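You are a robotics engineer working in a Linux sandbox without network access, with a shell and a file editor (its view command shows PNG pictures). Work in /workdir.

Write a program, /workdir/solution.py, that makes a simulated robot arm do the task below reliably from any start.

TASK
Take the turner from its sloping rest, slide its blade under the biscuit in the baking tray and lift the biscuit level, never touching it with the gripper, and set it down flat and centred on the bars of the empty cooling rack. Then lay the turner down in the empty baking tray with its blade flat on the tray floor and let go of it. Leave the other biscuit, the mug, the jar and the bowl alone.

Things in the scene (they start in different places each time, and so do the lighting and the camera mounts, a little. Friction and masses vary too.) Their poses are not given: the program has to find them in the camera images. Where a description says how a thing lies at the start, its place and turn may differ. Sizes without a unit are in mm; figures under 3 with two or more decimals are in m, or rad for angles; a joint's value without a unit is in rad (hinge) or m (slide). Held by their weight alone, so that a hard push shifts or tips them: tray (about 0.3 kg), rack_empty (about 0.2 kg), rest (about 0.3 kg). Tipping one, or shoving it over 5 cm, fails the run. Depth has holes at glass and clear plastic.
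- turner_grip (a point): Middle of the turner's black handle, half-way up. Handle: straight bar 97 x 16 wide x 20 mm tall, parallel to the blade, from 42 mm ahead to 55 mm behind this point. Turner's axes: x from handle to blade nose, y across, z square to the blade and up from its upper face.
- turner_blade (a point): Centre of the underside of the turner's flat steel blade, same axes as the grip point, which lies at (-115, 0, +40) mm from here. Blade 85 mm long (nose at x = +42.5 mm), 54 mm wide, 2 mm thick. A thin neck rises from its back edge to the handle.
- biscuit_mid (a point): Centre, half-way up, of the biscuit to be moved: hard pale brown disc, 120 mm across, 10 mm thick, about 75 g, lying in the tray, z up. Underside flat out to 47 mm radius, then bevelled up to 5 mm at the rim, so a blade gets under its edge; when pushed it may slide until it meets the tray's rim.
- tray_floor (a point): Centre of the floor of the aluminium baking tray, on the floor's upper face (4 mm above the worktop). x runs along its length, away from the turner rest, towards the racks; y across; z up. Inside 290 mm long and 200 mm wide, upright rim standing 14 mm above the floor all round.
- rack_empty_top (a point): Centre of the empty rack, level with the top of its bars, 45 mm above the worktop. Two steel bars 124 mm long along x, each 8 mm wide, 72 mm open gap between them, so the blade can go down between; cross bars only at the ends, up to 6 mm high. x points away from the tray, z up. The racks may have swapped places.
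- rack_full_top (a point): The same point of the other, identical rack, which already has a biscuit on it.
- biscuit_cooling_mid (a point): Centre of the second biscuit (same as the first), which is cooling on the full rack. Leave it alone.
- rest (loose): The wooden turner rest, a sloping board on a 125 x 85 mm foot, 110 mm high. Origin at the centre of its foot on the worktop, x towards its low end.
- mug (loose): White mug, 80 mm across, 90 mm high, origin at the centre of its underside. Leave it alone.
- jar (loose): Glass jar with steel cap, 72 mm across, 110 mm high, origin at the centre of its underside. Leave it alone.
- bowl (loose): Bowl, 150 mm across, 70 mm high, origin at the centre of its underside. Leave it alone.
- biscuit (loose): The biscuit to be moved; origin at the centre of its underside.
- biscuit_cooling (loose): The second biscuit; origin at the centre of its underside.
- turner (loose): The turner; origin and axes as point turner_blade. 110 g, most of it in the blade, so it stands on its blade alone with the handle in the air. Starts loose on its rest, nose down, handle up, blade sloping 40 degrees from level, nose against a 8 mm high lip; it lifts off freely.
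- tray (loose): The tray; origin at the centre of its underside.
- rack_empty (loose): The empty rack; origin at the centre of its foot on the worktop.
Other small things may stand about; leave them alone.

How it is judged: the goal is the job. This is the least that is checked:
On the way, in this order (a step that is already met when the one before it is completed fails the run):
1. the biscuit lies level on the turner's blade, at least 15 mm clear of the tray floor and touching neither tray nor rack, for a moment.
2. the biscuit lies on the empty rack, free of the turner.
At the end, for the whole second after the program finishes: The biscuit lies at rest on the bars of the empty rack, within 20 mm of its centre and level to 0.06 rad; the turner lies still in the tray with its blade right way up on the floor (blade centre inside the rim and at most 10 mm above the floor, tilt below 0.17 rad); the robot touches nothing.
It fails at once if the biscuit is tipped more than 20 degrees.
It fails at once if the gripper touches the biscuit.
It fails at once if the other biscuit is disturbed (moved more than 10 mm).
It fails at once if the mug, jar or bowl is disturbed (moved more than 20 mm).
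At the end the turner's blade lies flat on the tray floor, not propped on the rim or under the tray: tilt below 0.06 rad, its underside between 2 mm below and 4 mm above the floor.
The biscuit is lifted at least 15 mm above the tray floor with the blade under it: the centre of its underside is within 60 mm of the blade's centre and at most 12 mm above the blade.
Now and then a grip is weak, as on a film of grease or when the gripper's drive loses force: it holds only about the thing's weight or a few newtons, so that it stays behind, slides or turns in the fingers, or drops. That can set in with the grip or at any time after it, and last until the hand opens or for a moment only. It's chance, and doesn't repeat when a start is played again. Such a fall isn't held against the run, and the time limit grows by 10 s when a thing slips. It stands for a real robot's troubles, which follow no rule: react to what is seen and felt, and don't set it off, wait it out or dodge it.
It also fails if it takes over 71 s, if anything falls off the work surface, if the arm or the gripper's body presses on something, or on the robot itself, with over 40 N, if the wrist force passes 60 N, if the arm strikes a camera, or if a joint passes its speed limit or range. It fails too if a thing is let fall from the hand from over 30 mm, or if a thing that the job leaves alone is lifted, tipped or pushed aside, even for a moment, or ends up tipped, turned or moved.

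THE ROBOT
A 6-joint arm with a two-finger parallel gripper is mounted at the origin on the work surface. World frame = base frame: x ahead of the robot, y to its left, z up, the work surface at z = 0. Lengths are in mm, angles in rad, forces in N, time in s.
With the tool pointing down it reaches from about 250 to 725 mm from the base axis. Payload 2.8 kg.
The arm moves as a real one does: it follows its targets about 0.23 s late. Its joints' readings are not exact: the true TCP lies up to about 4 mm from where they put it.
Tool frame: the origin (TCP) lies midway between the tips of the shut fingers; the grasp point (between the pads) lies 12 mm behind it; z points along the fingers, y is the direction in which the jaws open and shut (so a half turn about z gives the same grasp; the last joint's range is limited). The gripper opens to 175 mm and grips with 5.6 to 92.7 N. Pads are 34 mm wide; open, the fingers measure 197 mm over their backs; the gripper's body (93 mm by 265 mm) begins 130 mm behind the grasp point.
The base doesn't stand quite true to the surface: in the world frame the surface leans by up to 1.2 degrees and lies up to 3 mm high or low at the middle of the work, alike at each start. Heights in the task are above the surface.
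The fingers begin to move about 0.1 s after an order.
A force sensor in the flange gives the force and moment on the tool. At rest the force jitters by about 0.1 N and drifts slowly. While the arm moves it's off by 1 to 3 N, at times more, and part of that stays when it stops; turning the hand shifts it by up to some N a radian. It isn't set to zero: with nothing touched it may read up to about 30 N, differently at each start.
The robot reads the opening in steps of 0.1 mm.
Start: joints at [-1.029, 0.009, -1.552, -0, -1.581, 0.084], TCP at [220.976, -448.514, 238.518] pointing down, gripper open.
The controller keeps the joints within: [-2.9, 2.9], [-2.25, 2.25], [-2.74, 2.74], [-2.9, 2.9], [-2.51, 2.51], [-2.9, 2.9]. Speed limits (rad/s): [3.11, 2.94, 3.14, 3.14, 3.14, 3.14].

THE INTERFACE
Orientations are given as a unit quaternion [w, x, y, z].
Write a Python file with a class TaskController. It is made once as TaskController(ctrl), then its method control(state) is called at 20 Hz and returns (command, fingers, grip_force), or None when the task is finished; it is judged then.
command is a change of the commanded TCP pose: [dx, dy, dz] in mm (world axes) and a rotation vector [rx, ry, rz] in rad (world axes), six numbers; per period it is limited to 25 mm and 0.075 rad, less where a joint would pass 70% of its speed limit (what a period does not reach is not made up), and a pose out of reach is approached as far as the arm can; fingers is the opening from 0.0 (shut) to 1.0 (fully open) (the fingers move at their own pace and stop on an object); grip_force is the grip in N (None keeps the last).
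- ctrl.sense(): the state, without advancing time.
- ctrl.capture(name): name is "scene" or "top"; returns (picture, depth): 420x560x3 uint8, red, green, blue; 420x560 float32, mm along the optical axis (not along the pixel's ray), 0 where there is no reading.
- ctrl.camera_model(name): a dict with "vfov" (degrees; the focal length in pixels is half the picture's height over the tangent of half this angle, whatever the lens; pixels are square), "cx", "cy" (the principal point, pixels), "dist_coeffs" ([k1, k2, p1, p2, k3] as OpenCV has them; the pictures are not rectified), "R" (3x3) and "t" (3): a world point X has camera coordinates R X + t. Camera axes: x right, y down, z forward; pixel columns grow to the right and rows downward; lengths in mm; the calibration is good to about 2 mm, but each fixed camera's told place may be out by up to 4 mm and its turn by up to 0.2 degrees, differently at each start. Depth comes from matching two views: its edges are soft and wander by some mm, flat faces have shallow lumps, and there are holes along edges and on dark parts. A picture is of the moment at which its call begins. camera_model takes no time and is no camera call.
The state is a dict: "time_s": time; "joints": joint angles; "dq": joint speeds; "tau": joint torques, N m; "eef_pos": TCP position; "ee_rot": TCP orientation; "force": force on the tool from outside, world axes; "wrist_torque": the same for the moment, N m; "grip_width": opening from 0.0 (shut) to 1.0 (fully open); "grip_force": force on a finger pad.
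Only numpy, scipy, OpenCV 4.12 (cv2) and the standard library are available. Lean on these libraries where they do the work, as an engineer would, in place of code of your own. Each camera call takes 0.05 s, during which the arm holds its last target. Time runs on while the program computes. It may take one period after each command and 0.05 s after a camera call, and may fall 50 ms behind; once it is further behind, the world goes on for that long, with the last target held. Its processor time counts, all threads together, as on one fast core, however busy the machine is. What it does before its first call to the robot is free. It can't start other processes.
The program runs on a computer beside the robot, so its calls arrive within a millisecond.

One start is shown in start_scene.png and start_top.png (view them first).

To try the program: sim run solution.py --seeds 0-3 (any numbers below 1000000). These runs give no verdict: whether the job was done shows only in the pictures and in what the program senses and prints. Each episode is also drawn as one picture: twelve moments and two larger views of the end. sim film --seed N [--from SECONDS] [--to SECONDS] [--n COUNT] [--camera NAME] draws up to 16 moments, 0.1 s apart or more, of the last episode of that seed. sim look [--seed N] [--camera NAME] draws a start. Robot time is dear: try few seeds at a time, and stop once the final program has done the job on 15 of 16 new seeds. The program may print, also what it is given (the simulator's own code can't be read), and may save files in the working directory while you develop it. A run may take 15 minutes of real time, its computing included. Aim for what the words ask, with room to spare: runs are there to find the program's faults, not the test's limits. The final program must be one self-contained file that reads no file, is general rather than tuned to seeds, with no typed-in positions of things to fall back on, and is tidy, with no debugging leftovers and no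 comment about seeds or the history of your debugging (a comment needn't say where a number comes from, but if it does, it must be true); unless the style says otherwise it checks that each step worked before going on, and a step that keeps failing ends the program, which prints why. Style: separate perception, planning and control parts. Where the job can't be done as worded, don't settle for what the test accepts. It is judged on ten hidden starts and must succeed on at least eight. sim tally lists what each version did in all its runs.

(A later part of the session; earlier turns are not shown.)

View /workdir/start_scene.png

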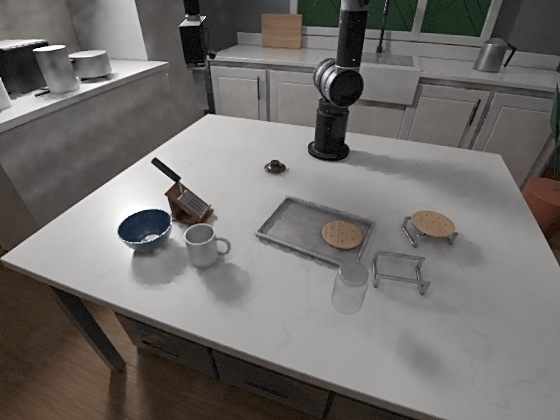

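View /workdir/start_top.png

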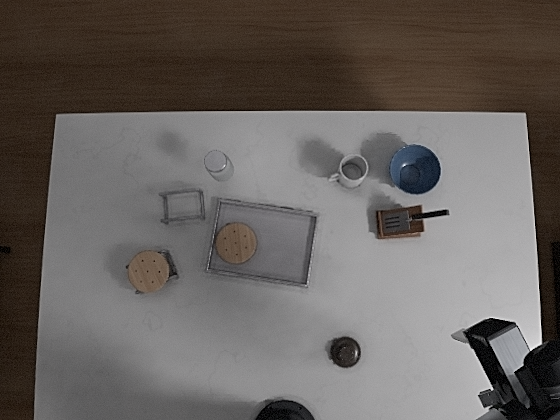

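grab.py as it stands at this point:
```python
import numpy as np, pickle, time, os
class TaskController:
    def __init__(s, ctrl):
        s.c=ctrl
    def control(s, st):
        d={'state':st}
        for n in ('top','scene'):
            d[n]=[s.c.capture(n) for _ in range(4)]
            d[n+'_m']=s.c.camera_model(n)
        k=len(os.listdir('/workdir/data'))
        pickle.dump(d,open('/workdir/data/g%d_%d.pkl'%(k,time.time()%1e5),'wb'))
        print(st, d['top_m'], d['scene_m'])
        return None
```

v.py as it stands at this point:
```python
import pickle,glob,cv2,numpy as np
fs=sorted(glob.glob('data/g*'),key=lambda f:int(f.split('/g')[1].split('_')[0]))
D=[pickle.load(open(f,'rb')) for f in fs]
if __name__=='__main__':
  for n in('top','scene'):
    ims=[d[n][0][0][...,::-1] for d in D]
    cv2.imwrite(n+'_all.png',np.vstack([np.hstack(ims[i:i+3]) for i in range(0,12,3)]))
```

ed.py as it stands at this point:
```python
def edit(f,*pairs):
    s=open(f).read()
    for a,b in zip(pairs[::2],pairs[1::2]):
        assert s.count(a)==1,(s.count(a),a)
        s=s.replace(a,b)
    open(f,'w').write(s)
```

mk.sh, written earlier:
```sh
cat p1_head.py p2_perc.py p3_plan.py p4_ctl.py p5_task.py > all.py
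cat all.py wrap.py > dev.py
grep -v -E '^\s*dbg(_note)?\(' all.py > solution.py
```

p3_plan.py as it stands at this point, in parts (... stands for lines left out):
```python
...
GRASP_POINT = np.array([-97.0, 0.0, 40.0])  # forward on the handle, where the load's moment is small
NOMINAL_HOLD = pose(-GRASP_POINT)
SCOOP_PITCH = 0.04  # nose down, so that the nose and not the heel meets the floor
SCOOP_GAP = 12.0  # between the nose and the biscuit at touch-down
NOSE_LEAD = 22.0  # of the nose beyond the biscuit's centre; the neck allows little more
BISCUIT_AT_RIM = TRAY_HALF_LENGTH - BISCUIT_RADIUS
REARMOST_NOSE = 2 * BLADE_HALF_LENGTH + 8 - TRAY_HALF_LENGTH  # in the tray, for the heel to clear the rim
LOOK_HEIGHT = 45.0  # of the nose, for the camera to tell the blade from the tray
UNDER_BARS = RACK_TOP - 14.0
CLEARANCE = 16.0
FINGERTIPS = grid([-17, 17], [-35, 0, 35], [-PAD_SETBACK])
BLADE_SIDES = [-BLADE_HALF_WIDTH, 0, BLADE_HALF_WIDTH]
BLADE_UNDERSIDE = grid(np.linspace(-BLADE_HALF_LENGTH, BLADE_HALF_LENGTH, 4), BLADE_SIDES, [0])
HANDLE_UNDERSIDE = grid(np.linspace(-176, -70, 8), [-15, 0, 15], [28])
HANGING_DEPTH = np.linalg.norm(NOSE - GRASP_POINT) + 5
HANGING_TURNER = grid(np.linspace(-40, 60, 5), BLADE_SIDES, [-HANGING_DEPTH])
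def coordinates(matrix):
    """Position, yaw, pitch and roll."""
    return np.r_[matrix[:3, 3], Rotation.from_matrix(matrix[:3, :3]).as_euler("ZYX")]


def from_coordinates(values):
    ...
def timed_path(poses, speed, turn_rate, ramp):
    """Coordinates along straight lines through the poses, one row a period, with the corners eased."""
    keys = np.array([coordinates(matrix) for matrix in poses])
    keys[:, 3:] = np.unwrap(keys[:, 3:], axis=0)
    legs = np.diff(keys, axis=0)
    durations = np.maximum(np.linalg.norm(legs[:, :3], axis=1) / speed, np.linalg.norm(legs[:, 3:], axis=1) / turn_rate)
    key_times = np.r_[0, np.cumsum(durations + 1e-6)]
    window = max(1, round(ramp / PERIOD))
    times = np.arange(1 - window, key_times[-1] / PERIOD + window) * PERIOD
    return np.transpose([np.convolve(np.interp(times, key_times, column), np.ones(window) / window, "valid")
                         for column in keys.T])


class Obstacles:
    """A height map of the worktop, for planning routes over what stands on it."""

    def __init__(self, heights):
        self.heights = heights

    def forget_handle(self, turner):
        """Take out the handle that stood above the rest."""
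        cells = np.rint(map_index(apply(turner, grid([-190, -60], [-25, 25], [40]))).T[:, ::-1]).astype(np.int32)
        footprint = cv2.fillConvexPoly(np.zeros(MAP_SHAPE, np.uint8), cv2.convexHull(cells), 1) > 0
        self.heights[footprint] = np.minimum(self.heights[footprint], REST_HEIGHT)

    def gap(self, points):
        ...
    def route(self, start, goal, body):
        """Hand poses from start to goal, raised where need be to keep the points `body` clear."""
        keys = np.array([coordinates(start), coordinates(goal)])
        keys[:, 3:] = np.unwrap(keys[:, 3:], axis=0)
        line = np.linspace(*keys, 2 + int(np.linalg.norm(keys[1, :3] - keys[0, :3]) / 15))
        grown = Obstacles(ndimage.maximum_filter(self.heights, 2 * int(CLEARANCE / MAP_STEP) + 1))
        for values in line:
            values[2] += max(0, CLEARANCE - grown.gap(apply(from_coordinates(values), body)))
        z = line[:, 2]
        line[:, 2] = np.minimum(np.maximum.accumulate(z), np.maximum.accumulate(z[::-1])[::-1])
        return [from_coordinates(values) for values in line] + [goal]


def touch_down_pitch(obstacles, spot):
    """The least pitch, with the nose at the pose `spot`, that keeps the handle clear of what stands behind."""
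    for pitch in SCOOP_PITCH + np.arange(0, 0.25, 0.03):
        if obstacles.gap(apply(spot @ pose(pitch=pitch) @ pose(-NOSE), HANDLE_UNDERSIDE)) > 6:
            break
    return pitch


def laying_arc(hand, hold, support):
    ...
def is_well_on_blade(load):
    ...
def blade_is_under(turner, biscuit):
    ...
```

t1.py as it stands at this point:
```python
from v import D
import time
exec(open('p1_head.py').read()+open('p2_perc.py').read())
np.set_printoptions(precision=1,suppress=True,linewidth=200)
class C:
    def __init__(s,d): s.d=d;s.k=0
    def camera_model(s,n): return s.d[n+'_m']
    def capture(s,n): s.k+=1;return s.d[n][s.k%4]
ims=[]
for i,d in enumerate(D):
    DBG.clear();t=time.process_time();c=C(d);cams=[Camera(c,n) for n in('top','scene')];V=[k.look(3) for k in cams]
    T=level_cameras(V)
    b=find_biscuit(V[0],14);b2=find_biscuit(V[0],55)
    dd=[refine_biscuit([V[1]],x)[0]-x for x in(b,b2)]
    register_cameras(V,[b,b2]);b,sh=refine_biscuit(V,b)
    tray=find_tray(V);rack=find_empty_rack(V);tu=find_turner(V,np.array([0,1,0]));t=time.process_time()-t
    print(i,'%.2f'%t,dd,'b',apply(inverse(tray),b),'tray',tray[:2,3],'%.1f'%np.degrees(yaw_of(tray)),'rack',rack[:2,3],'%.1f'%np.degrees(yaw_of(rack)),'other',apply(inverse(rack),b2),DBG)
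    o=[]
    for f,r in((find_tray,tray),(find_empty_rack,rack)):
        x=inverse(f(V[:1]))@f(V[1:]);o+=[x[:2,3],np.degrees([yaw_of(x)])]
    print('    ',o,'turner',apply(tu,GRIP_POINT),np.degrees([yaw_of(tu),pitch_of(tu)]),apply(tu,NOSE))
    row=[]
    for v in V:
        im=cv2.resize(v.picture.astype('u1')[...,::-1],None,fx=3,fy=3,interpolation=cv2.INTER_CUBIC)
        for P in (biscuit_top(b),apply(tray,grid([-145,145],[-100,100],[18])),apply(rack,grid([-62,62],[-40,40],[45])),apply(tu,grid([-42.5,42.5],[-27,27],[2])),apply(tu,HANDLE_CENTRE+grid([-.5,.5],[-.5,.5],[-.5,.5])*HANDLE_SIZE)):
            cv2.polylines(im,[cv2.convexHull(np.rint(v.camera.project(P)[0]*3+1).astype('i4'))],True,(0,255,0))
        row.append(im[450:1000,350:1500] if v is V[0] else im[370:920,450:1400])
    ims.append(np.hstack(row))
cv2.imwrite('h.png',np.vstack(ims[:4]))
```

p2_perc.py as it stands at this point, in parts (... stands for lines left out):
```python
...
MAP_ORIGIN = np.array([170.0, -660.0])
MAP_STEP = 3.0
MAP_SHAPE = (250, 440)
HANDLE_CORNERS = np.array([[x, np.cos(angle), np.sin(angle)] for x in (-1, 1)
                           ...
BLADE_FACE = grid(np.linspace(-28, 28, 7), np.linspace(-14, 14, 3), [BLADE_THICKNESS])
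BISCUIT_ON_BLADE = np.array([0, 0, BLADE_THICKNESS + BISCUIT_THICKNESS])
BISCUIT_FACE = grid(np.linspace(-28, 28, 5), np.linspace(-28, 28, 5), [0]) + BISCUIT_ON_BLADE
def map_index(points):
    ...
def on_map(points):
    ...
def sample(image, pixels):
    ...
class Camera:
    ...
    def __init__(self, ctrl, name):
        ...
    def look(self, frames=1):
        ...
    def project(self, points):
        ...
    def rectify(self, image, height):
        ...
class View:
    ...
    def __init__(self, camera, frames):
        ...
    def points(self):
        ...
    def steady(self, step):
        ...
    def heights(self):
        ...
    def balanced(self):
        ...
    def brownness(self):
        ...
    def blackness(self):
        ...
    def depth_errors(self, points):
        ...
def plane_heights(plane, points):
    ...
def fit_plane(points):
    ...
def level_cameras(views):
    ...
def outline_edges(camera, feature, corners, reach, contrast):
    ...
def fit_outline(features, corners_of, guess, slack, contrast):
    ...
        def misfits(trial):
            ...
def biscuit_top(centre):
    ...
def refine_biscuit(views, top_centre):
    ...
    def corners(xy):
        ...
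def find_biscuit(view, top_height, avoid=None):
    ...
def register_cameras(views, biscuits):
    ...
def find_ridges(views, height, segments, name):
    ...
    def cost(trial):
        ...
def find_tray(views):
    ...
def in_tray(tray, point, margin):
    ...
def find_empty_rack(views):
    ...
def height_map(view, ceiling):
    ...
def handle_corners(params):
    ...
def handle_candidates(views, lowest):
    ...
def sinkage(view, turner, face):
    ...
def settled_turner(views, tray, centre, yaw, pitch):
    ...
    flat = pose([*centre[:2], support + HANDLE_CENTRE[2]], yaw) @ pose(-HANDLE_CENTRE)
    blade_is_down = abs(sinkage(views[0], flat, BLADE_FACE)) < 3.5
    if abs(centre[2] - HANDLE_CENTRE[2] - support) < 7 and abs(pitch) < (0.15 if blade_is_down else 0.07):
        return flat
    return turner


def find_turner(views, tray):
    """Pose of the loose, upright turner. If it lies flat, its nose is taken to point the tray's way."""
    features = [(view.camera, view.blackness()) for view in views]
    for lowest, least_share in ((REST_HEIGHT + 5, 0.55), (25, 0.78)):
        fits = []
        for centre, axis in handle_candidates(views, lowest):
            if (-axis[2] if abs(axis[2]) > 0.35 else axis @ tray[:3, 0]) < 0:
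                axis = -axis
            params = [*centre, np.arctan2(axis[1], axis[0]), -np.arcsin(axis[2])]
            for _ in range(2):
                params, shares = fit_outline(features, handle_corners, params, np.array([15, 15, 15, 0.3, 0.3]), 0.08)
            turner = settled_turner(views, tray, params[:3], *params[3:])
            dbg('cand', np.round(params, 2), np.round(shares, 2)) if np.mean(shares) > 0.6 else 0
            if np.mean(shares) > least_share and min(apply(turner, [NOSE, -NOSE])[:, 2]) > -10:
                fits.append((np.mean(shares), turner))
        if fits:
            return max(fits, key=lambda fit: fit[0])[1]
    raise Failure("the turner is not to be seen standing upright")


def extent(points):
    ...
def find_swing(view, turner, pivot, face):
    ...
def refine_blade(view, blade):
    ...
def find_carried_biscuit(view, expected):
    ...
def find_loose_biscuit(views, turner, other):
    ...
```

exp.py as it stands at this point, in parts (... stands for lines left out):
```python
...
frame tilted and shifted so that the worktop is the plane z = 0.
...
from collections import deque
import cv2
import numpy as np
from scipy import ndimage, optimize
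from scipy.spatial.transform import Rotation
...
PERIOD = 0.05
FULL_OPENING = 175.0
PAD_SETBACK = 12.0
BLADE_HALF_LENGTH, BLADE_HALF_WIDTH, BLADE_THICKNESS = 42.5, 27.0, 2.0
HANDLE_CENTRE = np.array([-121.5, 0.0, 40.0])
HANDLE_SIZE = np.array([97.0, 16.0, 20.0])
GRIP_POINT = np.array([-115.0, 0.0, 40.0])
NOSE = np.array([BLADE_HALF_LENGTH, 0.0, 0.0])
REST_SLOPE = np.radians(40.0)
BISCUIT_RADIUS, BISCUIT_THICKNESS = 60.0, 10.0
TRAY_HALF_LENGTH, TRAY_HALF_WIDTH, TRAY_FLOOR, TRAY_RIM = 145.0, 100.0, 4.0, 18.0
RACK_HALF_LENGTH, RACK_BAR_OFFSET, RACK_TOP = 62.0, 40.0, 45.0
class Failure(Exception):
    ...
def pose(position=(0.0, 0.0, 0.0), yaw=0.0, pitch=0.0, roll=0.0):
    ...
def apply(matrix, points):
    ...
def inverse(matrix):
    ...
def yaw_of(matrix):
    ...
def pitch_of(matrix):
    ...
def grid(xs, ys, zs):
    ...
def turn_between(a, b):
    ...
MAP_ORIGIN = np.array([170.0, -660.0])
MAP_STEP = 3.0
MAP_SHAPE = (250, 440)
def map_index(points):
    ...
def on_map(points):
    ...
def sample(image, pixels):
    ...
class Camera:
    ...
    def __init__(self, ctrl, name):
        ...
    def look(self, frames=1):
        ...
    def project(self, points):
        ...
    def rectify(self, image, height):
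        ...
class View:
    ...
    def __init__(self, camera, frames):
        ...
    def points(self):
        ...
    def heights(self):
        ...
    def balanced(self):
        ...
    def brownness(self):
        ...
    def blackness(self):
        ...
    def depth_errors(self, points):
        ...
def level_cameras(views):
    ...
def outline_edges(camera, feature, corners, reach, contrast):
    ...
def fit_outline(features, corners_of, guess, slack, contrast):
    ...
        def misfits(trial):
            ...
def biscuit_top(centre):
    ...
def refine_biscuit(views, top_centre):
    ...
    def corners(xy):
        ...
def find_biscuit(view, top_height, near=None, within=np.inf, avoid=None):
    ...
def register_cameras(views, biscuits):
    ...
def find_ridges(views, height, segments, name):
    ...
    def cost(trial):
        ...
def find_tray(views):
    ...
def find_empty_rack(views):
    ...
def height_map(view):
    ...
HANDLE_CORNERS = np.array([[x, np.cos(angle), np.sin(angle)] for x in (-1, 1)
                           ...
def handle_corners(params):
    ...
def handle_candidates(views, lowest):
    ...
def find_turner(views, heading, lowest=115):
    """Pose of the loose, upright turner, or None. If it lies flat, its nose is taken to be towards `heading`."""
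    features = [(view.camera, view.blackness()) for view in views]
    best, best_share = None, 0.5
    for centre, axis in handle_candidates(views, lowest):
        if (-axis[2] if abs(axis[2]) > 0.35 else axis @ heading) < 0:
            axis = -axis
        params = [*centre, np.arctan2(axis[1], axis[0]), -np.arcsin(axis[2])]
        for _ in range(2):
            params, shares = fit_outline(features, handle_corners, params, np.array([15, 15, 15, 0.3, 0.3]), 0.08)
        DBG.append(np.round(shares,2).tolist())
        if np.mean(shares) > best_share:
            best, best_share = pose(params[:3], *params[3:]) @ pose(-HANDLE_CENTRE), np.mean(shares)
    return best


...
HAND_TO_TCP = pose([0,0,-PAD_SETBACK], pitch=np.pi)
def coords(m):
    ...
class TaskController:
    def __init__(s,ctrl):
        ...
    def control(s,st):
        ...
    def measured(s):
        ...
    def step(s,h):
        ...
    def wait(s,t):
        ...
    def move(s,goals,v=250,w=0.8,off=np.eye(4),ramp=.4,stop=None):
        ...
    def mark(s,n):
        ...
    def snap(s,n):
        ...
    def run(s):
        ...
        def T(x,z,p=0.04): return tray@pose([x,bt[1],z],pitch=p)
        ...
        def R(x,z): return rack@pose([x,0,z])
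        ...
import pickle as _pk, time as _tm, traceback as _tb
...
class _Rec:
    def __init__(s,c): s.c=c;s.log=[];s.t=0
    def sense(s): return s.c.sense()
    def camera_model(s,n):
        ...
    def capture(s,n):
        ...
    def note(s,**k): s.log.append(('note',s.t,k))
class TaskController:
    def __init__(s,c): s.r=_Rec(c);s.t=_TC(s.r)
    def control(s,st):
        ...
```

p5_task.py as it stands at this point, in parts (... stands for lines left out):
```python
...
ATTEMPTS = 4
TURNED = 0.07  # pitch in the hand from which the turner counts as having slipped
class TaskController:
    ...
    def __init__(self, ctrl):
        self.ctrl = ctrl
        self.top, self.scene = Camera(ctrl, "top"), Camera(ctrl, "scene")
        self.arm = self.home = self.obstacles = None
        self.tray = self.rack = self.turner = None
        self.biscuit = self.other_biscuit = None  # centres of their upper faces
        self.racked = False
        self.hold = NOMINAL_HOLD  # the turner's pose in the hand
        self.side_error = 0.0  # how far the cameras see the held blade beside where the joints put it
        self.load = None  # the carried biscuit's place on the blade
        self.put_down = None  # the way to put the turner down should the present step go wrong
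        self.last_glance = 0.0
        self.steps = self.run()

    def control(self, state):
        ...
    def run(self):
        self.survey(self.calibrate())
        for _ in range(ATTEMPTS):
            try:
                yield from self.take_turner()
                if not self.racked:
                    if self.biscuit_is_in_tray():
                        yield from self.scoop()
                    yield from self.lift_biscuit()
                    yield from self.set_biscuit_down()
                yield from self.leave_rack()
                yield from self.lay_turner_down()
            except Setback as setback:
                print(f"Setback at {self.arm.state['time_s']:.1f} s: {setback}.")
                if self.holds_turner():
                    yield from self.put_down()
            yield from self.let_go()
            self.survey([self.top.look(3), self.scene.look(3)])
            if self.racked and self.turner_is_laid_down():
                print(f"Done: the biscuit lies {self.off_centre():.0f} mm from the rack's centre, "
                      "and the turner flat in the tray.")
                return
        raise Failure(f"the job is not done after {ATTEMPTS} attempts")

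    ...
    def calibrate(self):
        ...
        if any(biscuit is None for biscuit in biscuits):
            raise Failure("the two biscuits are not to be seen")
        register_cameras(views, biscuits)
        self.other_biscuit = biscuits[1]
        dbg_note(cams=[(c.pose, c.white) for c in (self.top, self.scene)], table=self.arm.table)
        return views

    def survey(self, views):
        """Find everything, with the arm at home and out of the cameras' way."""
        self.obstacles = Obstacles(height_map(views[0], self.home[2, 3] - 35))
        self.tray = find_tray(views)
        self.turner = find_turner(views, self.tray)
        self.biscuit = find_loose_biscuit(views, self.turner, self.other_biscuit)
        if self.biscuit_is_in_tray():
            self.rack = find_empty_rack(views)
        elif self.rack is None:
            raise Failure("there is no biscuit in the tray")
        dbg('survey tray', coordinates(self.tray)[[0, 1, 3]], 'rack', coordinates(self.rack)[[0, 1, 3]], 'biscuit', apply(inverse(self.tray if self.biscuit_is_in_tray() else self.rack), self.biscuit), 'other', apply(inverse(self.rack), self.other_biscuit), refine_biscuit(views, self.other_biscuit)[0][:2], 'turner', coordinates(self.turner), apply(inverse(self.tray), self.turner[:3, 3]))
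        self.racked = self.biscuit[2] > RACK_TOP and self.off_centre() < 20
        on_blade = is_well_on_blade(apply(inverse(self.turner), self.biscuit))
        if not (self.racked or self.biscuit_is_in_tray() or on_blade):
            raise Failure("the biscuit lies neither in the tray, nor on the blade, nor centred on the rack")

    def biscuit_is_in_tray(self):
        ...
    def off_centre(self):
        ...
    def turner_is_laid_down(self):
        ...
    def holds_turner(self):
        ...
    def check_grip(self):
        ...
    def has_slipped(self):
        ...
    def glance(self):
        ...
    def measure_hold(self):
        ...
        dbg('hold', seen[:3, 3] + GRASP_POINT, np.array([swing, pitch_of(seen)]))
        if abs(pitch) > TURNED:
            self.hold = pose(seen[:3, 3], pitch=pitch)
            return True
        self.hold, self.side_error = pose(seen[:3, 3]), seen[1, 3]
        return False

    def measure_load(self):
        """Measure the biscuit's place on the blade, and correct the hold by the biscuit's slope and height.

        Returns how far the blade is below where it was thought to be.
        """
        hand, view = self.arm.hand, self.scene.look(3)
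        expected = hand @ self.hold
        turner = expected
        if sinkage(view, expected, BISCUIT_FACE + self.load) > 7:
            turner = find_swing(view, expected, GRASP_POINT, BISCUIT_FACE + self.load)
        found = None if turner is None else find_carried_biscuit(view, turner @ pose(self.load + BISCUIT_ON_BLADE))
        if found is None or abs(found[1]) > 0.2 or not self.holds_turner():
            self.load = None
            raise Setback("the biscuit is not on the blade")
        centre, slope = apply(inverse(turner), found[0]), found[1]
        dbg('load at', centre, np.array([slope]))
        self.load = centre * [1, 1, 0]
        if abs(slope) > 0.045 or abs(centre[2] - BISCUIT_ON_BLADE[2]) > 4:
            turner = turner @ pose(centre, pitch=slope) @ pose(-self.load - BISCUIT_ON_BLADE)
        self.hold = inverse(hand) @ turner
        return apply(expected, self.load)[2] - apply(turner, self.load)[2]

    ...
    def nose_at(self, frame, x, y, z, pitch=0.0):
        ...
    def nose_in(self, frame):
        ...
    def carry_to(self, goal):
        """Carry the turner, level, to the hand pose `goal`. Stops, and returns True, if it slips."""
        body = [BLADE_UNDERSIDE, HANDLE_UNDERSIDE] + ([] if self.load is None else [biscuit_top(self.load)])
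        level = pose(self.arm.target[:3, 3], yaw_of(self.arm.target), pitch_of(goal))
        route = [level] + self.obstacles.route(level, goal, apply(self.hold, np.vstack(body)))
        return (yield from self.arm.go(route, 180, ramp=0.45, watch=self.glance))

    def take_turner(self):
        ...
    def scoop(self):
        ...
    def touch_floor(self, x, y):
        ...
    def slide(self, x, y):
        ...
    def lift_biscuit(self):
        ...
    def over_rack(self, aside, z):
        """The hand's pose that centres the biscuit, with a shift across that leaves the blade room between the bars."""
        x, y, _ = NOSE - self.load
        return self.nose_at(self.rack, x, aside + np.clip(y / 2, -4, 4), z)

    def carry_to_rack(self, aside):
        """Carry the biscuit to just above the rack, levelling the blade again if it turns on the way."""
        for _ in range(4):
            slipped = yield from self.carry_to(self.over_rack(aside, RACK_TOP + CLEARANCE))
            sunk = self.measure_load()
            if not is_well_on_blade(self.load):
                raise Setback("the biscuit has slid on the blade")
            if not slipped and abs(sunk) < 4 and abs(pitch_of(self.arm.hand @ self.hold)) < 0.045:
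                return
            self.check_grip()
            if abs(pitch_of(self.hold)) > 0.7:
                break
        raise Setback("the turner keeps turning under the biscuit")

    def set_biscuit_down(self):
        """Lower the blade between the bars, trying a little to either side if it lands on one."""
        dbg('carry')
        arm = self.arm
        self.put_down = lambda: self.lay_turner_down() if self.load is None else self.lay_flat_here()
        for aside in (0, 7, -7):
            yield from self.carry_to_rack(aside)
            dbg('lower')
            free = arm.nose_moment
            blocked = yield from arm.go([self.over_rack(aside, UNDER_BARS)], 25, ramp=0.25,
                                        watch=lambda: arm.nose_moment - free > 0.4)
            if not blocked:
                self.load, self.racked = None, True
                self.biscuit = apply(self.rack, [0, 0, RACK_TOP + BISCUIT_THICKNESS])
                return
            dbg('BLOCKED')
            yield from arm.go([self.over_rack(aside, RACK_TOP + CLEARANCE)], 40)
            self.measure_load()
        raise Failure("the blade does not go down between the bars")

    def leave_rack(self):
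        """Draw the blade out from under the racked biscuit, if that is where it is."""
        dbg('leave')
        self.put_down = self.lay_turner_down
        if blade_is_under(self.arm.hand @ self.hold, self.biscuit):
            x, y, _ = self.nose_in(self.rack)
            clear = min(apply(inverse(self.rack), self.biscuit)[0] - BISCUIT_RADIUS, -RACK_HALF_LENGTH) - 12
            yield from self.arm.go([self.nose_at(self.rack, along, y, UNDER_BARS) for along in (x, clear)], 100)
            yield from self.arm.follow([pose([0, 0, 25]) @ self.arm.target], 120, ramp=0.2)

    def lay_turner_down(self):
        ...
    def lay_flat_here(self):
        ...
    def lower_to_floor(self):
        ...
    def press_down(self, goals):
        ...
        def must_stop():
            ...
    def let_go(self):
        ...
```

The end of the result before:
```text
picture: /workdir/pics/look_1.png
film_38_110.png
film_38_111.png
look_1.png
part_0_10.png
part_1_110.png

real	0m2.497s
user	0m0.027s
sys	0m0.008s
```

```bash
cd /workdir; for s in $(seq 201 272); do sim look --seed $s --camera top; done > looks.txt; python3 - <<'E'
import cv2,numpy as np
fs=[l.split()[-1] for l in open('looks.txt')];ims=[cv2.imread(f) for f in fs];print(ims[0].shape)
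k=ims[0].shape[1]/560
t=[]
for i,im in enumerate(ims):
    im=cv2.resize(im,(560,420))[130:340,100:310].copy();cv2.putText(im,str(201+i),(3,14),0,.5,(0,0,255));t.append(im)
cv2.imwrite('h.png',np.vstack([np.hstack(t[i:i+9]) for i in range(0,72,9)]))
E
```

View /workdir/h.png

```text
(420, 560, 3)
```

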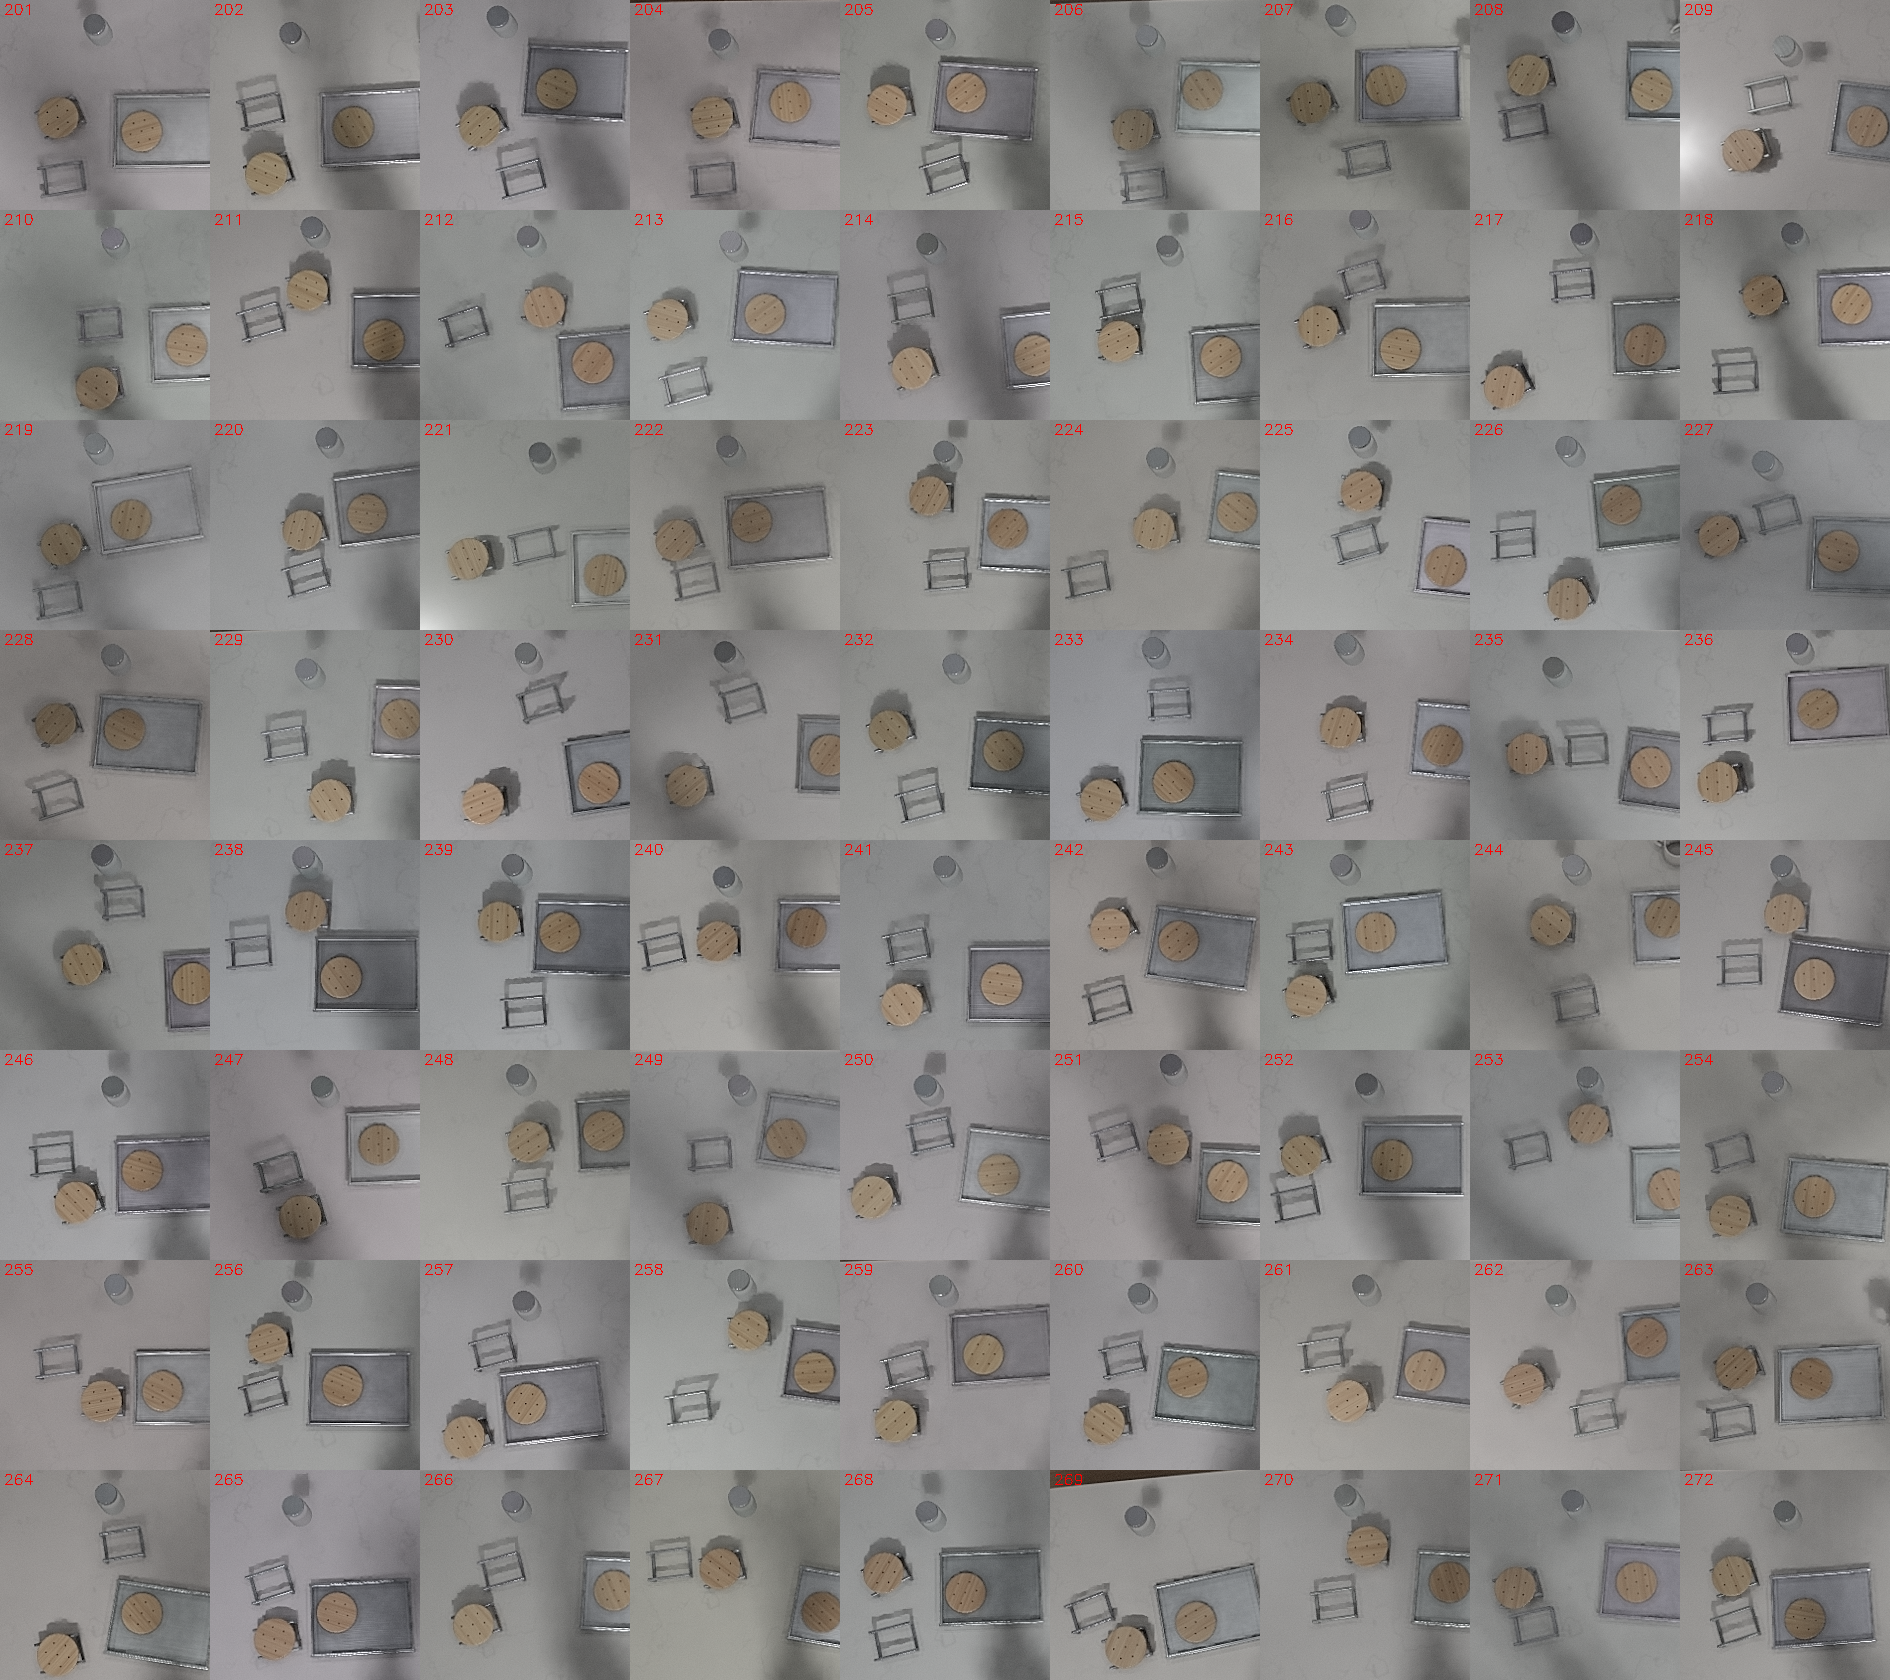

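```bash
cd /workdir; cat > kin.py <<'E'
import pickle,glob,numpy as np
from scipy.spatial.transform import Rotation as Ro
from scipy.optimize import least_squares
np.set_printoptions(precision=3,suppress=True,linewidth=200)
S=[e[2] for f in glob.glob('logs/19*.pkl') for e in pickle.load(open(f,'rb')) if e[0]=='state'][::25]
Q=np.array([s['joints'] for s in S]);P=np.array([s['eef_pos'] for s in S]);R=Ro.from_quat([np.roll(s['ee_rot'],-1) for s in S])
import itertools
def rots(Q,sg):
    ax=np.array([[0,0,1],[0,1,0],[0,1,0],[0,0,1],[0,1,0],[0,0,1]])*np.array(sg)[:,None];r=Ro.identity(len(Q));o=[]
    for i in range(6): r=r*Ro.from_rotvec(Q[:,i:i+1]*ax[i]);o.append(r)
    return o
best=min(itertools.product([1,-1],repeat=6),key=lambda sg:(lambda d:(d*d[0].inv()).magnitude().mean())(rots(Q,sg)[-1].inv()*R))
o=rots(Q,best);d=(o[-1].inv()*R);print(best,(d*d[0].inv()).magnitude().mean(),d[0].as_matrix())
cols=[(0,2),(0,1),(1,2),(1,0),(2,2),(2,0),(3,1),(4,2),(4,0)]
A=np.stack([o[i].as_matrix()[:,:,k].ravel() for i,k in cols],1);c=np.linalg.lstsq(A,P.ravel(),rcond=None)[0];print(list(zip(cols,c.round(1).tolist())),(A@c-P.ravel()).std())
def fk(q):
    o=rots(q[None],best);return sum(o[i].as_matrix()[0,:,k]*v for (i,k),v in zip(cols,c)),(o[-1]*d[0])[0]
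def ik(p,yaw,pitch):
    Rh=Ro.from_euler('ZY',[yaw,pitch]);Rt=Rh*Ro.from_euler('y',np.pi);pt=p+Rh.apply([0,0,-12]);q1=np.arctan2(p[1],p[0])
    f=lambda q:np.r_[fk(q)[0]-pt,300*(fk(q)[1]*Rt.inv()).as_rotvec()]
    r=least_squares(f,[q1,.6,-1.2,0,-1.3,q1+np.pi-yaw]);return r.x,round(np.linalg.norm(r.fun),1)
for z in(70,100,140):
  for r in(700,740,770,790,810): print(z,r,ik(np.array([r*.72,r*.694,z]),np.radians(283),0))
E
python3 kin.py; sim run grab.py --seeds 240-240 >/dev/null;sim run grab.py --seeds 251-251 >/dev/null;sim run grab.py --seeds 267-267 >/dev/null;sim run grab.py --seeds 212-212 >/dev/null; sim run grab.py --seeds 253-253 >/dev/null; sh mk.sh
cat > t8.py <<'E'
from v import D
exec(open('rp.py').read())
def dbg(*a): pass
class C:
    def __init__(s,d): s.d=d;s.k=0
    def camera_model(s,n): return s.d[n+'_m']
    def capture(s,n): s.k+=1;return s.d[n][s.k%4]
    def sense(s): return s.d['state']
TT=[]
for d in D:
    t=TaskController(C(d));t.survey(t.calibrate());TT.append(t)
    if __name__=='__main__':print(coordinates(t.rack)[[0,1,3]],apply(inverse(t.rack),t.other_biscuit),[np.linalg.norm(apply(t.rack,[x,0,0])) for x in(117,213)],coordinates(t.turner))
E
OMP_NUM_THREADS=1 python3 t8.py
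```

```text
(1, 1, -1, 1, -1, 1) 3.640505509392563e-16 [[-1. -0. -0.]
 [ 0. -1.  0.]
 [-0.  0.  1.]]
[((0, 2), 289.0), ((0, 1), 8.7), ((1, 2), 351.4), ((1, 0), 0.0), ((2, 2), 495.3), ((2, 0), 0.0), ((3, 1), -50.4), ((4, 2), 406.9), ((4, 0), 0.0)] 1.6562005833696843e-12
70 700 (array([ 0.827,  0.656, -1.124, -0.   , -1.362, -0.971]), np.float64(0.0))
70 740 (array([ 0.823,  0.787, -0.93 , -0.   , -1.424, -0.974]), np.float64(0.0))
70 770 (array([ 0.821,  0.901, -0.756, -0.   , -1.485, -0.976]), np.float64(0.0))
70 790 (array([ 0.82 ,  0.991, -0.614, -0.   , -1.537, -0.978]), np.float64(0.0))
70 810 (array([ 0.819,  1.105, -0.429, -0.   , -1.607, -0.979]), np.float64(0.0))
100 700 (array([ 0.827,  0.638, -1.087, -0.   , -1.416, -0.971]), np.float64(0.0))
100 740 (array([ 0.823,  0.774, -0.889, -0.   , -1.479, -0.974]), np.float64(0.0))
100 770 (array([ 0.821,  0.893, -0.706, -0.   , -1.542, -0.976]), np.float64(0.0))
100 790 (array([ 0.82 ,  0.99 , -0.554, -0.   , -1.597, -0.978]), np.float64(0.0))
100 810 (array([ 0.819,  1.122, -0.342, -0.   , -1.679, -0.979]), np.float64(0.0))
140 700 (array([ 0.827,  0.623, -1.028, -0.   , -1.491, -0.971]), np.float64(0.0))
140 740 (array([ 0.823,  0.766, -0.82 , -0.   , -1.556, -0.974]), np.float64(0.0))
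140 770 (array([ 0.821,  0.896, -0.622, -0.   , -1.624, -0.976]), np.float64(0.0))
140 790 (array([ 0.82 ,  1.007, -0.446, -0.   , -1.688, -0.978]), np.float64(0.0))
140 810 (array([ 0.819,  1.212, -0.108, -0.   , -1.821, -0.979]), np.float64(0.0))
[567.46 363.48   1.73] [-218.47  -93.34   55.  ] [np.float64(728.2729894189547), np.float64(783.191593229364)] [ 439.59 -351.43   51.4     1.3     0.7    -0.  ]
[622.12 222.49   1.7 ] [160.44 219.48  55.  ] [np.float64(695.4269544797777), np.float64(736.6846259964188)] [ 429.07 -324.52   52.56    1.22    0.7     0.  ]
[407.77 219.65   1.71] [ 147.45 -189.39   55.  ] [np.float64(515.275781051965), np.float64(572.535617454125)] [ 554.48 -393.87   51.16    1.57    0.7     0.  ]
[562.04 354.13   1.79] [-59.28 117.83  55.  ] [np.float64(712.2766337183883), np.float64(762.8762492959345)] [ 557.25 -274.65   51.01    1.57    0.7    -0.  ]
[595.38 219.58   1.72] [152.66  54.85  55.  ] [np.float64(668.6415801467081), np.float64(709.894605791861)] [ 520.63 -423.13   51.76    1.37    0.7     0.  ]
[539.83 332.23   1.66] [-152.4  -108.04   55.  ] [np.float64(694.2036866715541), np.float64(753.7306351368259)] [ 585.06 -324.52   51.19    1.42    0.7     0.  ]
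[401.79 378.35   1.9 ] [ -32.63 -137.76   55.  ] [np.float64(609.8845624516821), np.float64(669.097727650882)] [ 443.01 -384.73   53.08    1.26    0.7     0.  ]
[371.36 334.14   1.74] [ -32.9  -155.61   55.  ] [np.float64(570.612243988179), np.float64(639.0922965857152)] [ 520.09 -388.62   52.59    1.73    0.7     0.  ]
[655.16 294.24   1.81] [ 81.14 218.22  55.  ] [np.float64(748.4867291026947), np.float64(785.5759503326857)] [ 513.69 -367.87   52.36    1.35    0.7     0.  ]
[578.17 357.94   1.84] [-68.96 237.    55.  ] [np.float64(722.0106262559962), np.float64(768.1628941808125)] [ 506.   -411.76   52.53    1.21    0.7     0.  ]
[421.95 406.41   1.78] [-105.14 -160.65   55.  ] [np.float64(655.2395890597791), np.float64(721.4221954652269)] [ 439.42 -268.57   51.56    1.61    0.7    -0.  ]
[388.43 239.09   1.87] [  -2.79 -232.66   55.  ] [np.float64(498.06603884419576), np.float64(548.9638734805359)] [ 579.79 -347.48   51.67    1.6     0.7     0.  ]
[573.78 420.75   1.8 ] [-174.33   12.53   55.  ] [np.float64(764.8915365213786), np.float64(818.637851085321)] [ 596.93 -296.58   51.35    1.5     0.7     0.  ]
[608.34 356.81   1.92] [-149.83   62.69   55.  ] [np.float64(735.6101383556785), np.float64(772.9473431355784)] [ 415.95 -378.1    50.77    1.81    0.7     0.  ]
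[579.45 409.52   1.74] [-154.18   34.28   55.  ] [np.float64(767.5573883599027), np.float64(824.5573480496149)] [ 479.76 -444.99   52.14    1.1     0.7     0.  ]
[550.29 418.72   1.89] [-249.71   25.7    55.  ] [np.float64(737.8313577946363), np.float64(786.8911424482812)] [ 587.59 -324.3    51.49    1.92    0.7     0.  ]
[601.38 368.88   1.83] [-196.61  -34.96   55.  ] [np.float64(747.9914188116211), np.float64(794.1169203215229)] [ 535.92 -381.56   51.63    1.6     0.7     0.  ]
```

```bash
cd /workdir; python3 - <<'E'
from ed import edit
s=open('p3_plan.py').read()
a=s.index('    def forget_handle');b=s.index('    def gap(')
s=s[:a]+'''    @staticmethod
    def footprint(points):
        cells = np.rint(map_index(points).T[:, ::-1]).astype(np.int32)
        return cv2.fillConvexPoly(np.zeros(MAP_SHAPE, np.uint8), cv2.convexHull(cells), 1) > 0

    def forget_handle(self, turner):
        """Take out the handle that stood above the rest."""
        cells = self.footprint(apply(turner, grid([-190, -60], [-25, 25], [40])))
        self.heights[cells] = np.minimum(self.heights[cells], REST_HEIGHT)

    def add_biscuit(self, top_centre):
        self.heights[self.footprint(biscuit_top(top_centre))] = top_centre[2]

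'''+s[b:]
open('p3_plan.py','w').write(s)
edit('p3_plan.py',
'''    """Position, yaw, pitch and roll."""
    return np.r_[matrix[:3, 3], Rotation.from_matrix(matrix[:3, :3]).as_euler("ZYX")]''','''    """Position, yaw, pitch and roll. Yaw runs from 0 to 2 pi, which the last joint covers without winding up."""
    yaw, pitch, roll = Rotation.from_matrix(matrix[:3, :3]).as_euler("ZYX")
    return np.r_[matrix[:3, 3], yaw % (2 * np.pi), pitch, roll]''',
'''    keys[:, 3:] = np.unwrap(keys[:, 3:], axis=0)
    legs''','    legs',
'''        keys = np.array([coordinates(start), coordinates(goal)])
        keys[:, 3:] = np.unwrap(keys[:, 3:], axis=0)
        line = np.linspace(*keys, 2 + int(np.linalg.norm(keys[1, :3] - keys[0, :3]) / 15))
''','''        travel = np.linalg.norm(apply(goal, body) - apply(start, body), axis=1).max()
        line = np.linspace(coordinates(start), coordinates(goal), 2 + int(travel / 12))
''',
'def touch_down_pitch','''def entry_turn(obstacles, rack):
    """0 or pi: the turn of the rack's frame that leaves room to draw the turner out along its -x axis."""
    blade = grid(np.arange(-168, -73, 3), np.arange(-36, 37, 3), [UNDER_BARS])
    handle = grid(np.arange(-300, -89, 3), np.arange(-30, 31, 3), [UNDER_BARS + GRASP_POINT[2] - PAD_SETBACK - 4])
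    for turn in (0.0, np.pi):
        dbg('entry', turn, obstacles.gap(apply(rack @ pose(yaw=turn), np.vstack([blade, handle]))))
        if obstacles.gap(apply(rack @ pose(yaw=turn), np.vstack([blade, handle]))) > 3:
            return turn
    raise Failure("there is no room for the turner at either end of the rack")


def exit_path(start, clear, far_end):
    """Places (x, z, pitch) of the nose, in the rack's frame, on its way out from x = start past x = clear.

    At the end far from the robot the turner comes out nose down, which keeps the wrist within reach.
    """
    if far_end:
        above = RACK_TOP + BISCUIT_THICKNESS + 25
        return [(start, UNDER_BARS, 0), (clear, 16, 0.2), (clear, above, 0.2), (start, above, 0)]
    return [(start, UNDER_BARS, 0), (clear, UNDER_BARS, 0), (clear, RACK_TOP + CLEARANCE, 0)]


def touch_down_pitch''')
edit('p2_perc.py','def find_turner(views, tray):','def find_turner(views, tray, heading):',
"its nose is taken to point the tray's way","its nose is taken to be towards `heading`",'axis @ tray[:3, 0]','axis @ heading')
edit('p5_task.py',
'self.tray = self.rack = self.turner = None','self.tray = self.rack = self.rack_turn = self.turner = None',
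'''            yield from self.let_go()
            self.survey([self.top.look(3), self.scene.look(3)])''','''            heading = self.arm.hand[:3, 0]
            yield from self.let_go()
            self.survey([self.top.look(3), self.scene.look(3)], heading)''',
'self.survey(self.calibrate())','views = self.calibrate()\n        self.survey(views, self.home[:3, 0])',
'def survey(self, views):','def survey(self, views, heading):',
'find_turner(views, self.tray)','find_turner(views, self.tray, heading)',
'''            self.rack = find_empty_rack(views)
''','''            rack = find_empty_rack(views)
            if self.rack_turn is None:
                self.rack_turn = entry_turn(self.obstacles, rack)
            self.rack = rack @ pose(yaw=self.rack_turn)
''',
'''    def measure_load(self):
        """Measure the biscuit's place on the blade, and correct the hold by the biscuit's slope and height.

''','''    def measure_load(self, unmoved=False):
        """Measure the biscuit's place on the blade, and correct the hold by the biscuit's slope and height.

        A biscuit taken to be `unmoved` on the blade shows instead where the blade under it is.
''',
'''        self.load = centre * [1, 1, 0]
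''','''        shift = centre * [1, 1, 0] - self.load
        if unmoved and turner is expected and np.linalg.norm(shift) < 20:
            turner, centre = turner @ pose(shift), centre - shift
        self.load = centre * [1, 1, 0]
''',
'sunk = self.measure_load()','sunk = self.measure_load(unmoved=not slipped)',
'np.clip(y / 2, -4, 4)','np.clip(y / 4, -3, 3)',
'''            free = arm.nose_moment
            blocked = yield from arm.go([self.over_rack(aside, UNDER_BARS)], 25, ramp=0.25,
                                        watch=lambda: arm.nose_moment - free > 0.4)''','''            free = arm.nose_moment
            way_down = [self.over_rack(aside, z) for z in (RACK_TOP + 10, UNDER_BARS)]
            blocked = yield from arm.go(way_down, 25, ramp=0.25, watch=lambda: arm.nose_moment - free > 0.4)''',
'''RACK_TOP + BISCUIT_THICKNESS])
                return''','''RACK_TOP + BISCUIT_THICKNESS])
                self.obstacles.add_biscuit(self.biscuit)
                return''',
'''            yield from self.arm.go([self.nose_at(self.rack, along, y, UNDER_BARS) for along in (x, clear)], 100)
            yield from self.arm.follow([pose([0, 0, 25]) @ self.arm.target], 120, ramp=0.2)''',
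'''            way_out = [self.nose_at(self.rack, along, y, z, pitch)
                       for along, z, pitch in exit_path(x, clear, far_end=self.rack_turn > 0)]
            yield from self.arm.go(way_out[:2], 80)
            yield from self.arm.follow(way_out[2:], 110, turn_rate=0.4, ramp=0.25)''',
'self.arm.go(route, 180, ramp=0.45,','self.arm.go(route, 180, turn_rate=0.7, ramp=0.45,')
E
sh mk.sh; sed -i 's/t.survey(t.calibrate())/t.survey(t.calibrate(),np.array([0,1,0]))/; s/^def dbg.*/def dbg(*a):\n    if a[0]=="entry": print(a)/' t8.py; OMP_NUM_THREADS=1 python3 t8.py | cut -c1-70; rm logs/*.cap
(for s in 240 251 267 110; do sim run dev.py --seeds $s-$s & done; wait) > r2.txt;  grep -v -E " load [0-9]|gap|cand|swing|printed" r2.txt
```

```text
('entry', 0.0, np.float64(26.24257802963257))
[567.46 363.48   1.73] [-218.47  -93.34   55.  ] [np.float64(728.27298
('entry', 0.0, np.float64(15.8494873046875))
[622.12 222.49   1.7 ] [160.44 219.48  55.  ] [np.float64(695.42695447
('entry', 0.0, np.float64(14.308319091796875))
[407.77 219.65   1.71] [ 147.45 -189.39   55.  ] [np.float64(515.27578
('entry', 0.0, np.float64(10.912240982055664))
[562.04 354.13   1.79] [-59.28 117.83  55.  ] [np.float64(712.27663371
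('entry', 0.0, np.float64(15.174668312072754))
[595.38 219.58   1.72] [152.66  54.85  55.  ] [np.float64(668.64158014
('entry', 0.0, np.float64(24.639141082763672))
[539.83 332.23   1.66] [-152.4  -108.04   55.  ] [np.float64(694.20368
('entry', 0.0, np.float64(26.0724196434021))
[401.79 378.35   1.9 ] [ -32.63 -137.76   55.  ] [np.float64(609.88456
('entry', 0.0, np.float64(12.135917663574226))
[371.36 334.14   1.74] [ -32.9  -155.61   55.  ] [np.float64(570.61224
('entry', 0.0, np.float64(25.440385818481438))
[655.16 294.24   1.81] [ 81.14 218.22  55.  ] [np.float64(748.48672910
('entry', 0.0, np.float64(25.320675373077393))
[578.17 357.94   1.84] [-68.96 237.    55.  ] [np.float64(722.01062625
('entry', 0.0, np.float64(25.619784832000732))
[421.95 406.41   1.78] [-105.14 -160.65   55.  ] [np.float64(655.23958
('entry', 0.0, np.float64(24.519517421722412))
[388.43 239.09   1.87] [  -2.79 -232.66   55.  ] [np.float64(498.06603
('entry', 0.0, np.float64(-28.343021392822266))
('entry', 3.141592653589793, np.float64(18.516450881958008))
[573.78 420.75   4.94] [174.33 -12.53  55.  ] [np.float64(674.40803335
('entry', 0.0, np.float64(-28.166175842285156))
('entry', 3.141592653589793, np.float64(20.398608207702637))
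[608.34 356.81   5.06] [149.83 -62.69  55.  ] [np.float64(693.57718323
('entry', 0.0, np.float64(-30.10527801513672))
('entry', 3.141592653589793, np.float64(16.812037467956543))
[579.45 409.52   4.88] [154.18 -34.28  55.  ] [np.float64(667.20316221
('entry', 0.0, np.float64(-4.281459808349609))
('entry', 3.141592653589793, np.float64(11.931678771972656))
[550.29 418.72   5.03] [249.71 -25.7   55.  ] [np.float64(662.78494143
('entry', 0.0, np.float64(-27.832027435302738))
('entry', 3.141592653589793, np.float64(20.40175056457519))
[601.38 368.88   4.97] [196.61  34.96  55.  ] [np.float64(680.68386115
seed 110: ran (34.43 s, 1.13 s of it while the program computed)
  peaks (forces smoothed over 0.04 s; joint_speed as a share of its limit): {'wrist_N': 7.52, 'joint_speed': 0.42}
    0.2 entry 0.0 13.676841735839844
    0.2 survey tray [595.99 -75.     1.57] rack [636.77 199.48   1.76] biscuit [53.56 25.79 14.  ] other [176.    30.94  55.  ] [575.3  367.68] turner [ 579.3  -309.67   51.84    1.7     0.7    -0.  ] [-234.68   16.67   51.84]
    0.2 take
    5.3 scoop
    7.9 hold [-0.94  1.62 -2.64] [ 0.03 -0.  ]
    11.0 touch -1.118658966299673 0.13
    13.3 halfway (array([84.62, 28.5 , 14.25]), np.float64(0.024))
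    15.6 lift
    16.7 load at [19.64 -1.48 10.48] [0.]
    16.7 carry
    19.2 load at [19.72 -6.39 10.87] [-0.]
    19.2 lower
    21.2 leave
    23.6 lay
    25.7 hold [-3.53  1.   -3.34] [ 0.04 -0.  ]
    28.5 let go
    32.4 survey tray [595.99 -74.99   1.57] rack [636.77 199.48   1.76] biscuit [-0.41 -0.09 55.  ] other [176.    30.94  55.  ] [575.3  367.67] turner [595.45 -56.07   4.     1.58   0.     0.  ] [18.92  0.53  4.  ]
    Done: the biscuit lies 0 mm from the rack's centre, and the turner flat in the tray.
    log /workdir/logs/1998693 t 32.4
seed 110 drawn, picture: /workdir/pics/film_47_110.png
1 run
seed 240: ran (42.65 s, 1.2 s of it while the program computed)
  peaks (forces smoothed over 0.04 s; joint_speed as a share of its limit): {'wrist_N': 7.94, 'joint_speed': 0.45}
    0.0 entry 0.0 -28.792373657226562
    0.0 entry 3.141592653589793 19.68093490600586
    0.0 survey tray [619.22 -69.96   1.55] rack [573.94 420.74   4.94] biscuit [ 63.23 -26.11  14.  ] other [174.2  -12.76  55.  ] [601.95 250.44] turner [ 597.05 -296.74   51.42    1.5     0.7     0.  ] [-227.22   17.05   51.42]
    0.0 take
    5.4 scoop
    7.9 hold [-1.   -2.12 -2.5 ] [ 0.03 -0.01]
    11.0 touch -1.400514011033791 0.13
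    13.1 halfway (array([ 84.96, -26.23,  14.66]), np.float64(0.024))
    15.4 lift
    16.6 load at [19.57 -0.67 11.1 ] [0.]
    16.6 carry
    22.8 load at [20.84  3.15 11.26] [0.01]
    22.8 lower
    24.8 leave
    28.2 lay
    33.9 hold [-1.92 -1.13 -2.05] [ 0.03 -0.01]
    36.7 let go
    40.6 survey tray [619.08 -70.13   1.55] rack [573.94 420.74   4.94] biscuit [ 0.95  0.03 55.  ] other [174.2  -12.76  55.  ] [601.93 250.5 ] turner [624.42 -52.97   4.     1.48   0.     0.  ] [17.27 -4.97  4.  ]
    Done: the biscuit lies 1 mm from the rack's centre, and the turner flat in the tray.
    log /workdir/logs/2001025 t 40.6
seed 267: ran (42.53 s, 0.73 s of it while the program computed)
  peaks (forces smoothed over 0.04 s; joint_speed as a share of its limit): {'wrist_N': 7.22, 'joint_speed': 0.47}
    0.0 entry 0.0 -29.83679962158203
    0.0 entry 3.141592653589793 14.318904876708984
    0.0 survey tray [ 460.8  -114.22    1.43] rack [579.48 409.56   4.88] biscuit [63.77 15.76 14.  ] other [154.34 -34.69  55.  ] [571.5  251.43] turner [ 479.74 -445.06   52.05    1.1     0.7     0.  ] [-324.95  -65.01   52.05]
    0.0 take
    5.2 scoop
    8.4 hold [-6.59 -0.7  -0.42] [0.03 0.05]
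    11.3 touch 0.015414054343182215 0.04
    13.4 halfway (array([83.53, 15.13, 15.11]), np.float64(0.034))
    15.7 lift
    16.9 load at [19.95 -1.95 12.86] [0.04]
    16.9 carry
    23.0 load at [22.12  5.19 11.66] [0.02]
    23.0 lower
    25.1 leave
    28.5 lay
    34.4 hold [-4.84 -2.15 -0.4 ] [ 0.02 -0.  ]
    37.0 let go
    40.7 survey tray [ 460.83 -114.35    1.43] rack [579.48 409.56   4.88] biscuit [ 0.35 -2.33 55.  ] other [154.34 -34.69  55.  ] [571.61 251.55] turner [462.6  -96.12   4.     1.43   0.     0.  ] [18.3   0.83  4.  ]
    Done: the biscuit lies 2 mm from the rack's centre, and the turner flat in the tray.
    log /workdir/logs/2001413 t 40.7
seed 251: ran (42.79 s, 0.69 s of it while the program computed)
  peaks (forces smoothed over 0.04 s; joint_speed as a share of its limit): {'wrist_N': 5.97, 'joint_speed': 0.55}
    0.0 entry 0.0 -27.502117156982422
    0.0 entry 3.141592653589793 18.654504776000977
    0.0 survey tray [478.14 -44.88   1.53] rack [608.48 356.87   5.06] biscuit [ 66.13 -15.98  14.  ] other [149.98 -62.47  55.  ] [601.16 195.14] turner [ 415.94 -378.44   50.7     1.81    0.7     0.  ] [-335.72   49.26   50.7 ]
    0.0 take
    4.7 scoop
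    7.9 hold [ 0.82 -5.02  0.73] [-0.01  0.  ]
    10.9 touch -0.9783261930701799 0.04
    12.9 halfway (array([ 84.83, -15.23,  14.35]), np.float64(0.03))
    15.2 lift
    16.3 load at [19.8   1.74 11.4 ] [0.01]
    16.3 carry
    22.5 load at [22.71 10.73 10.04] [0.01]
    22.5 lower
    24.7 leave
    28.2 lay
    34.1 hold [ 0.63 -4.79  1.36] [-0.01  0.02]
    37.0 let go
    40.9 survey tray [478.07 -44.82   1.53] rack [608.48 356.87   5.06] biscuit [-0.02  1.47 55.  ] other [149.98 -62.47  55.  ] [600.65 195.25] turner [479.3  -27.97   4.     1.5    0.     0.  ] [16.89 -0.57  4.  ]
    Done: the biscuit lies 1 mm from the rack's centre, and the turner flat in the tray.
    log /workdir/logs/2001479 t 40.9
seed 240 drawn, picture: /workdir/pics/film_44_240.png
1 run
seed 267 drawn, picture: /workdir/pics/film_45_267.png
1 run
seed 251 drawn, picture: /workdir/pics/film_46_251.png
1 run
```

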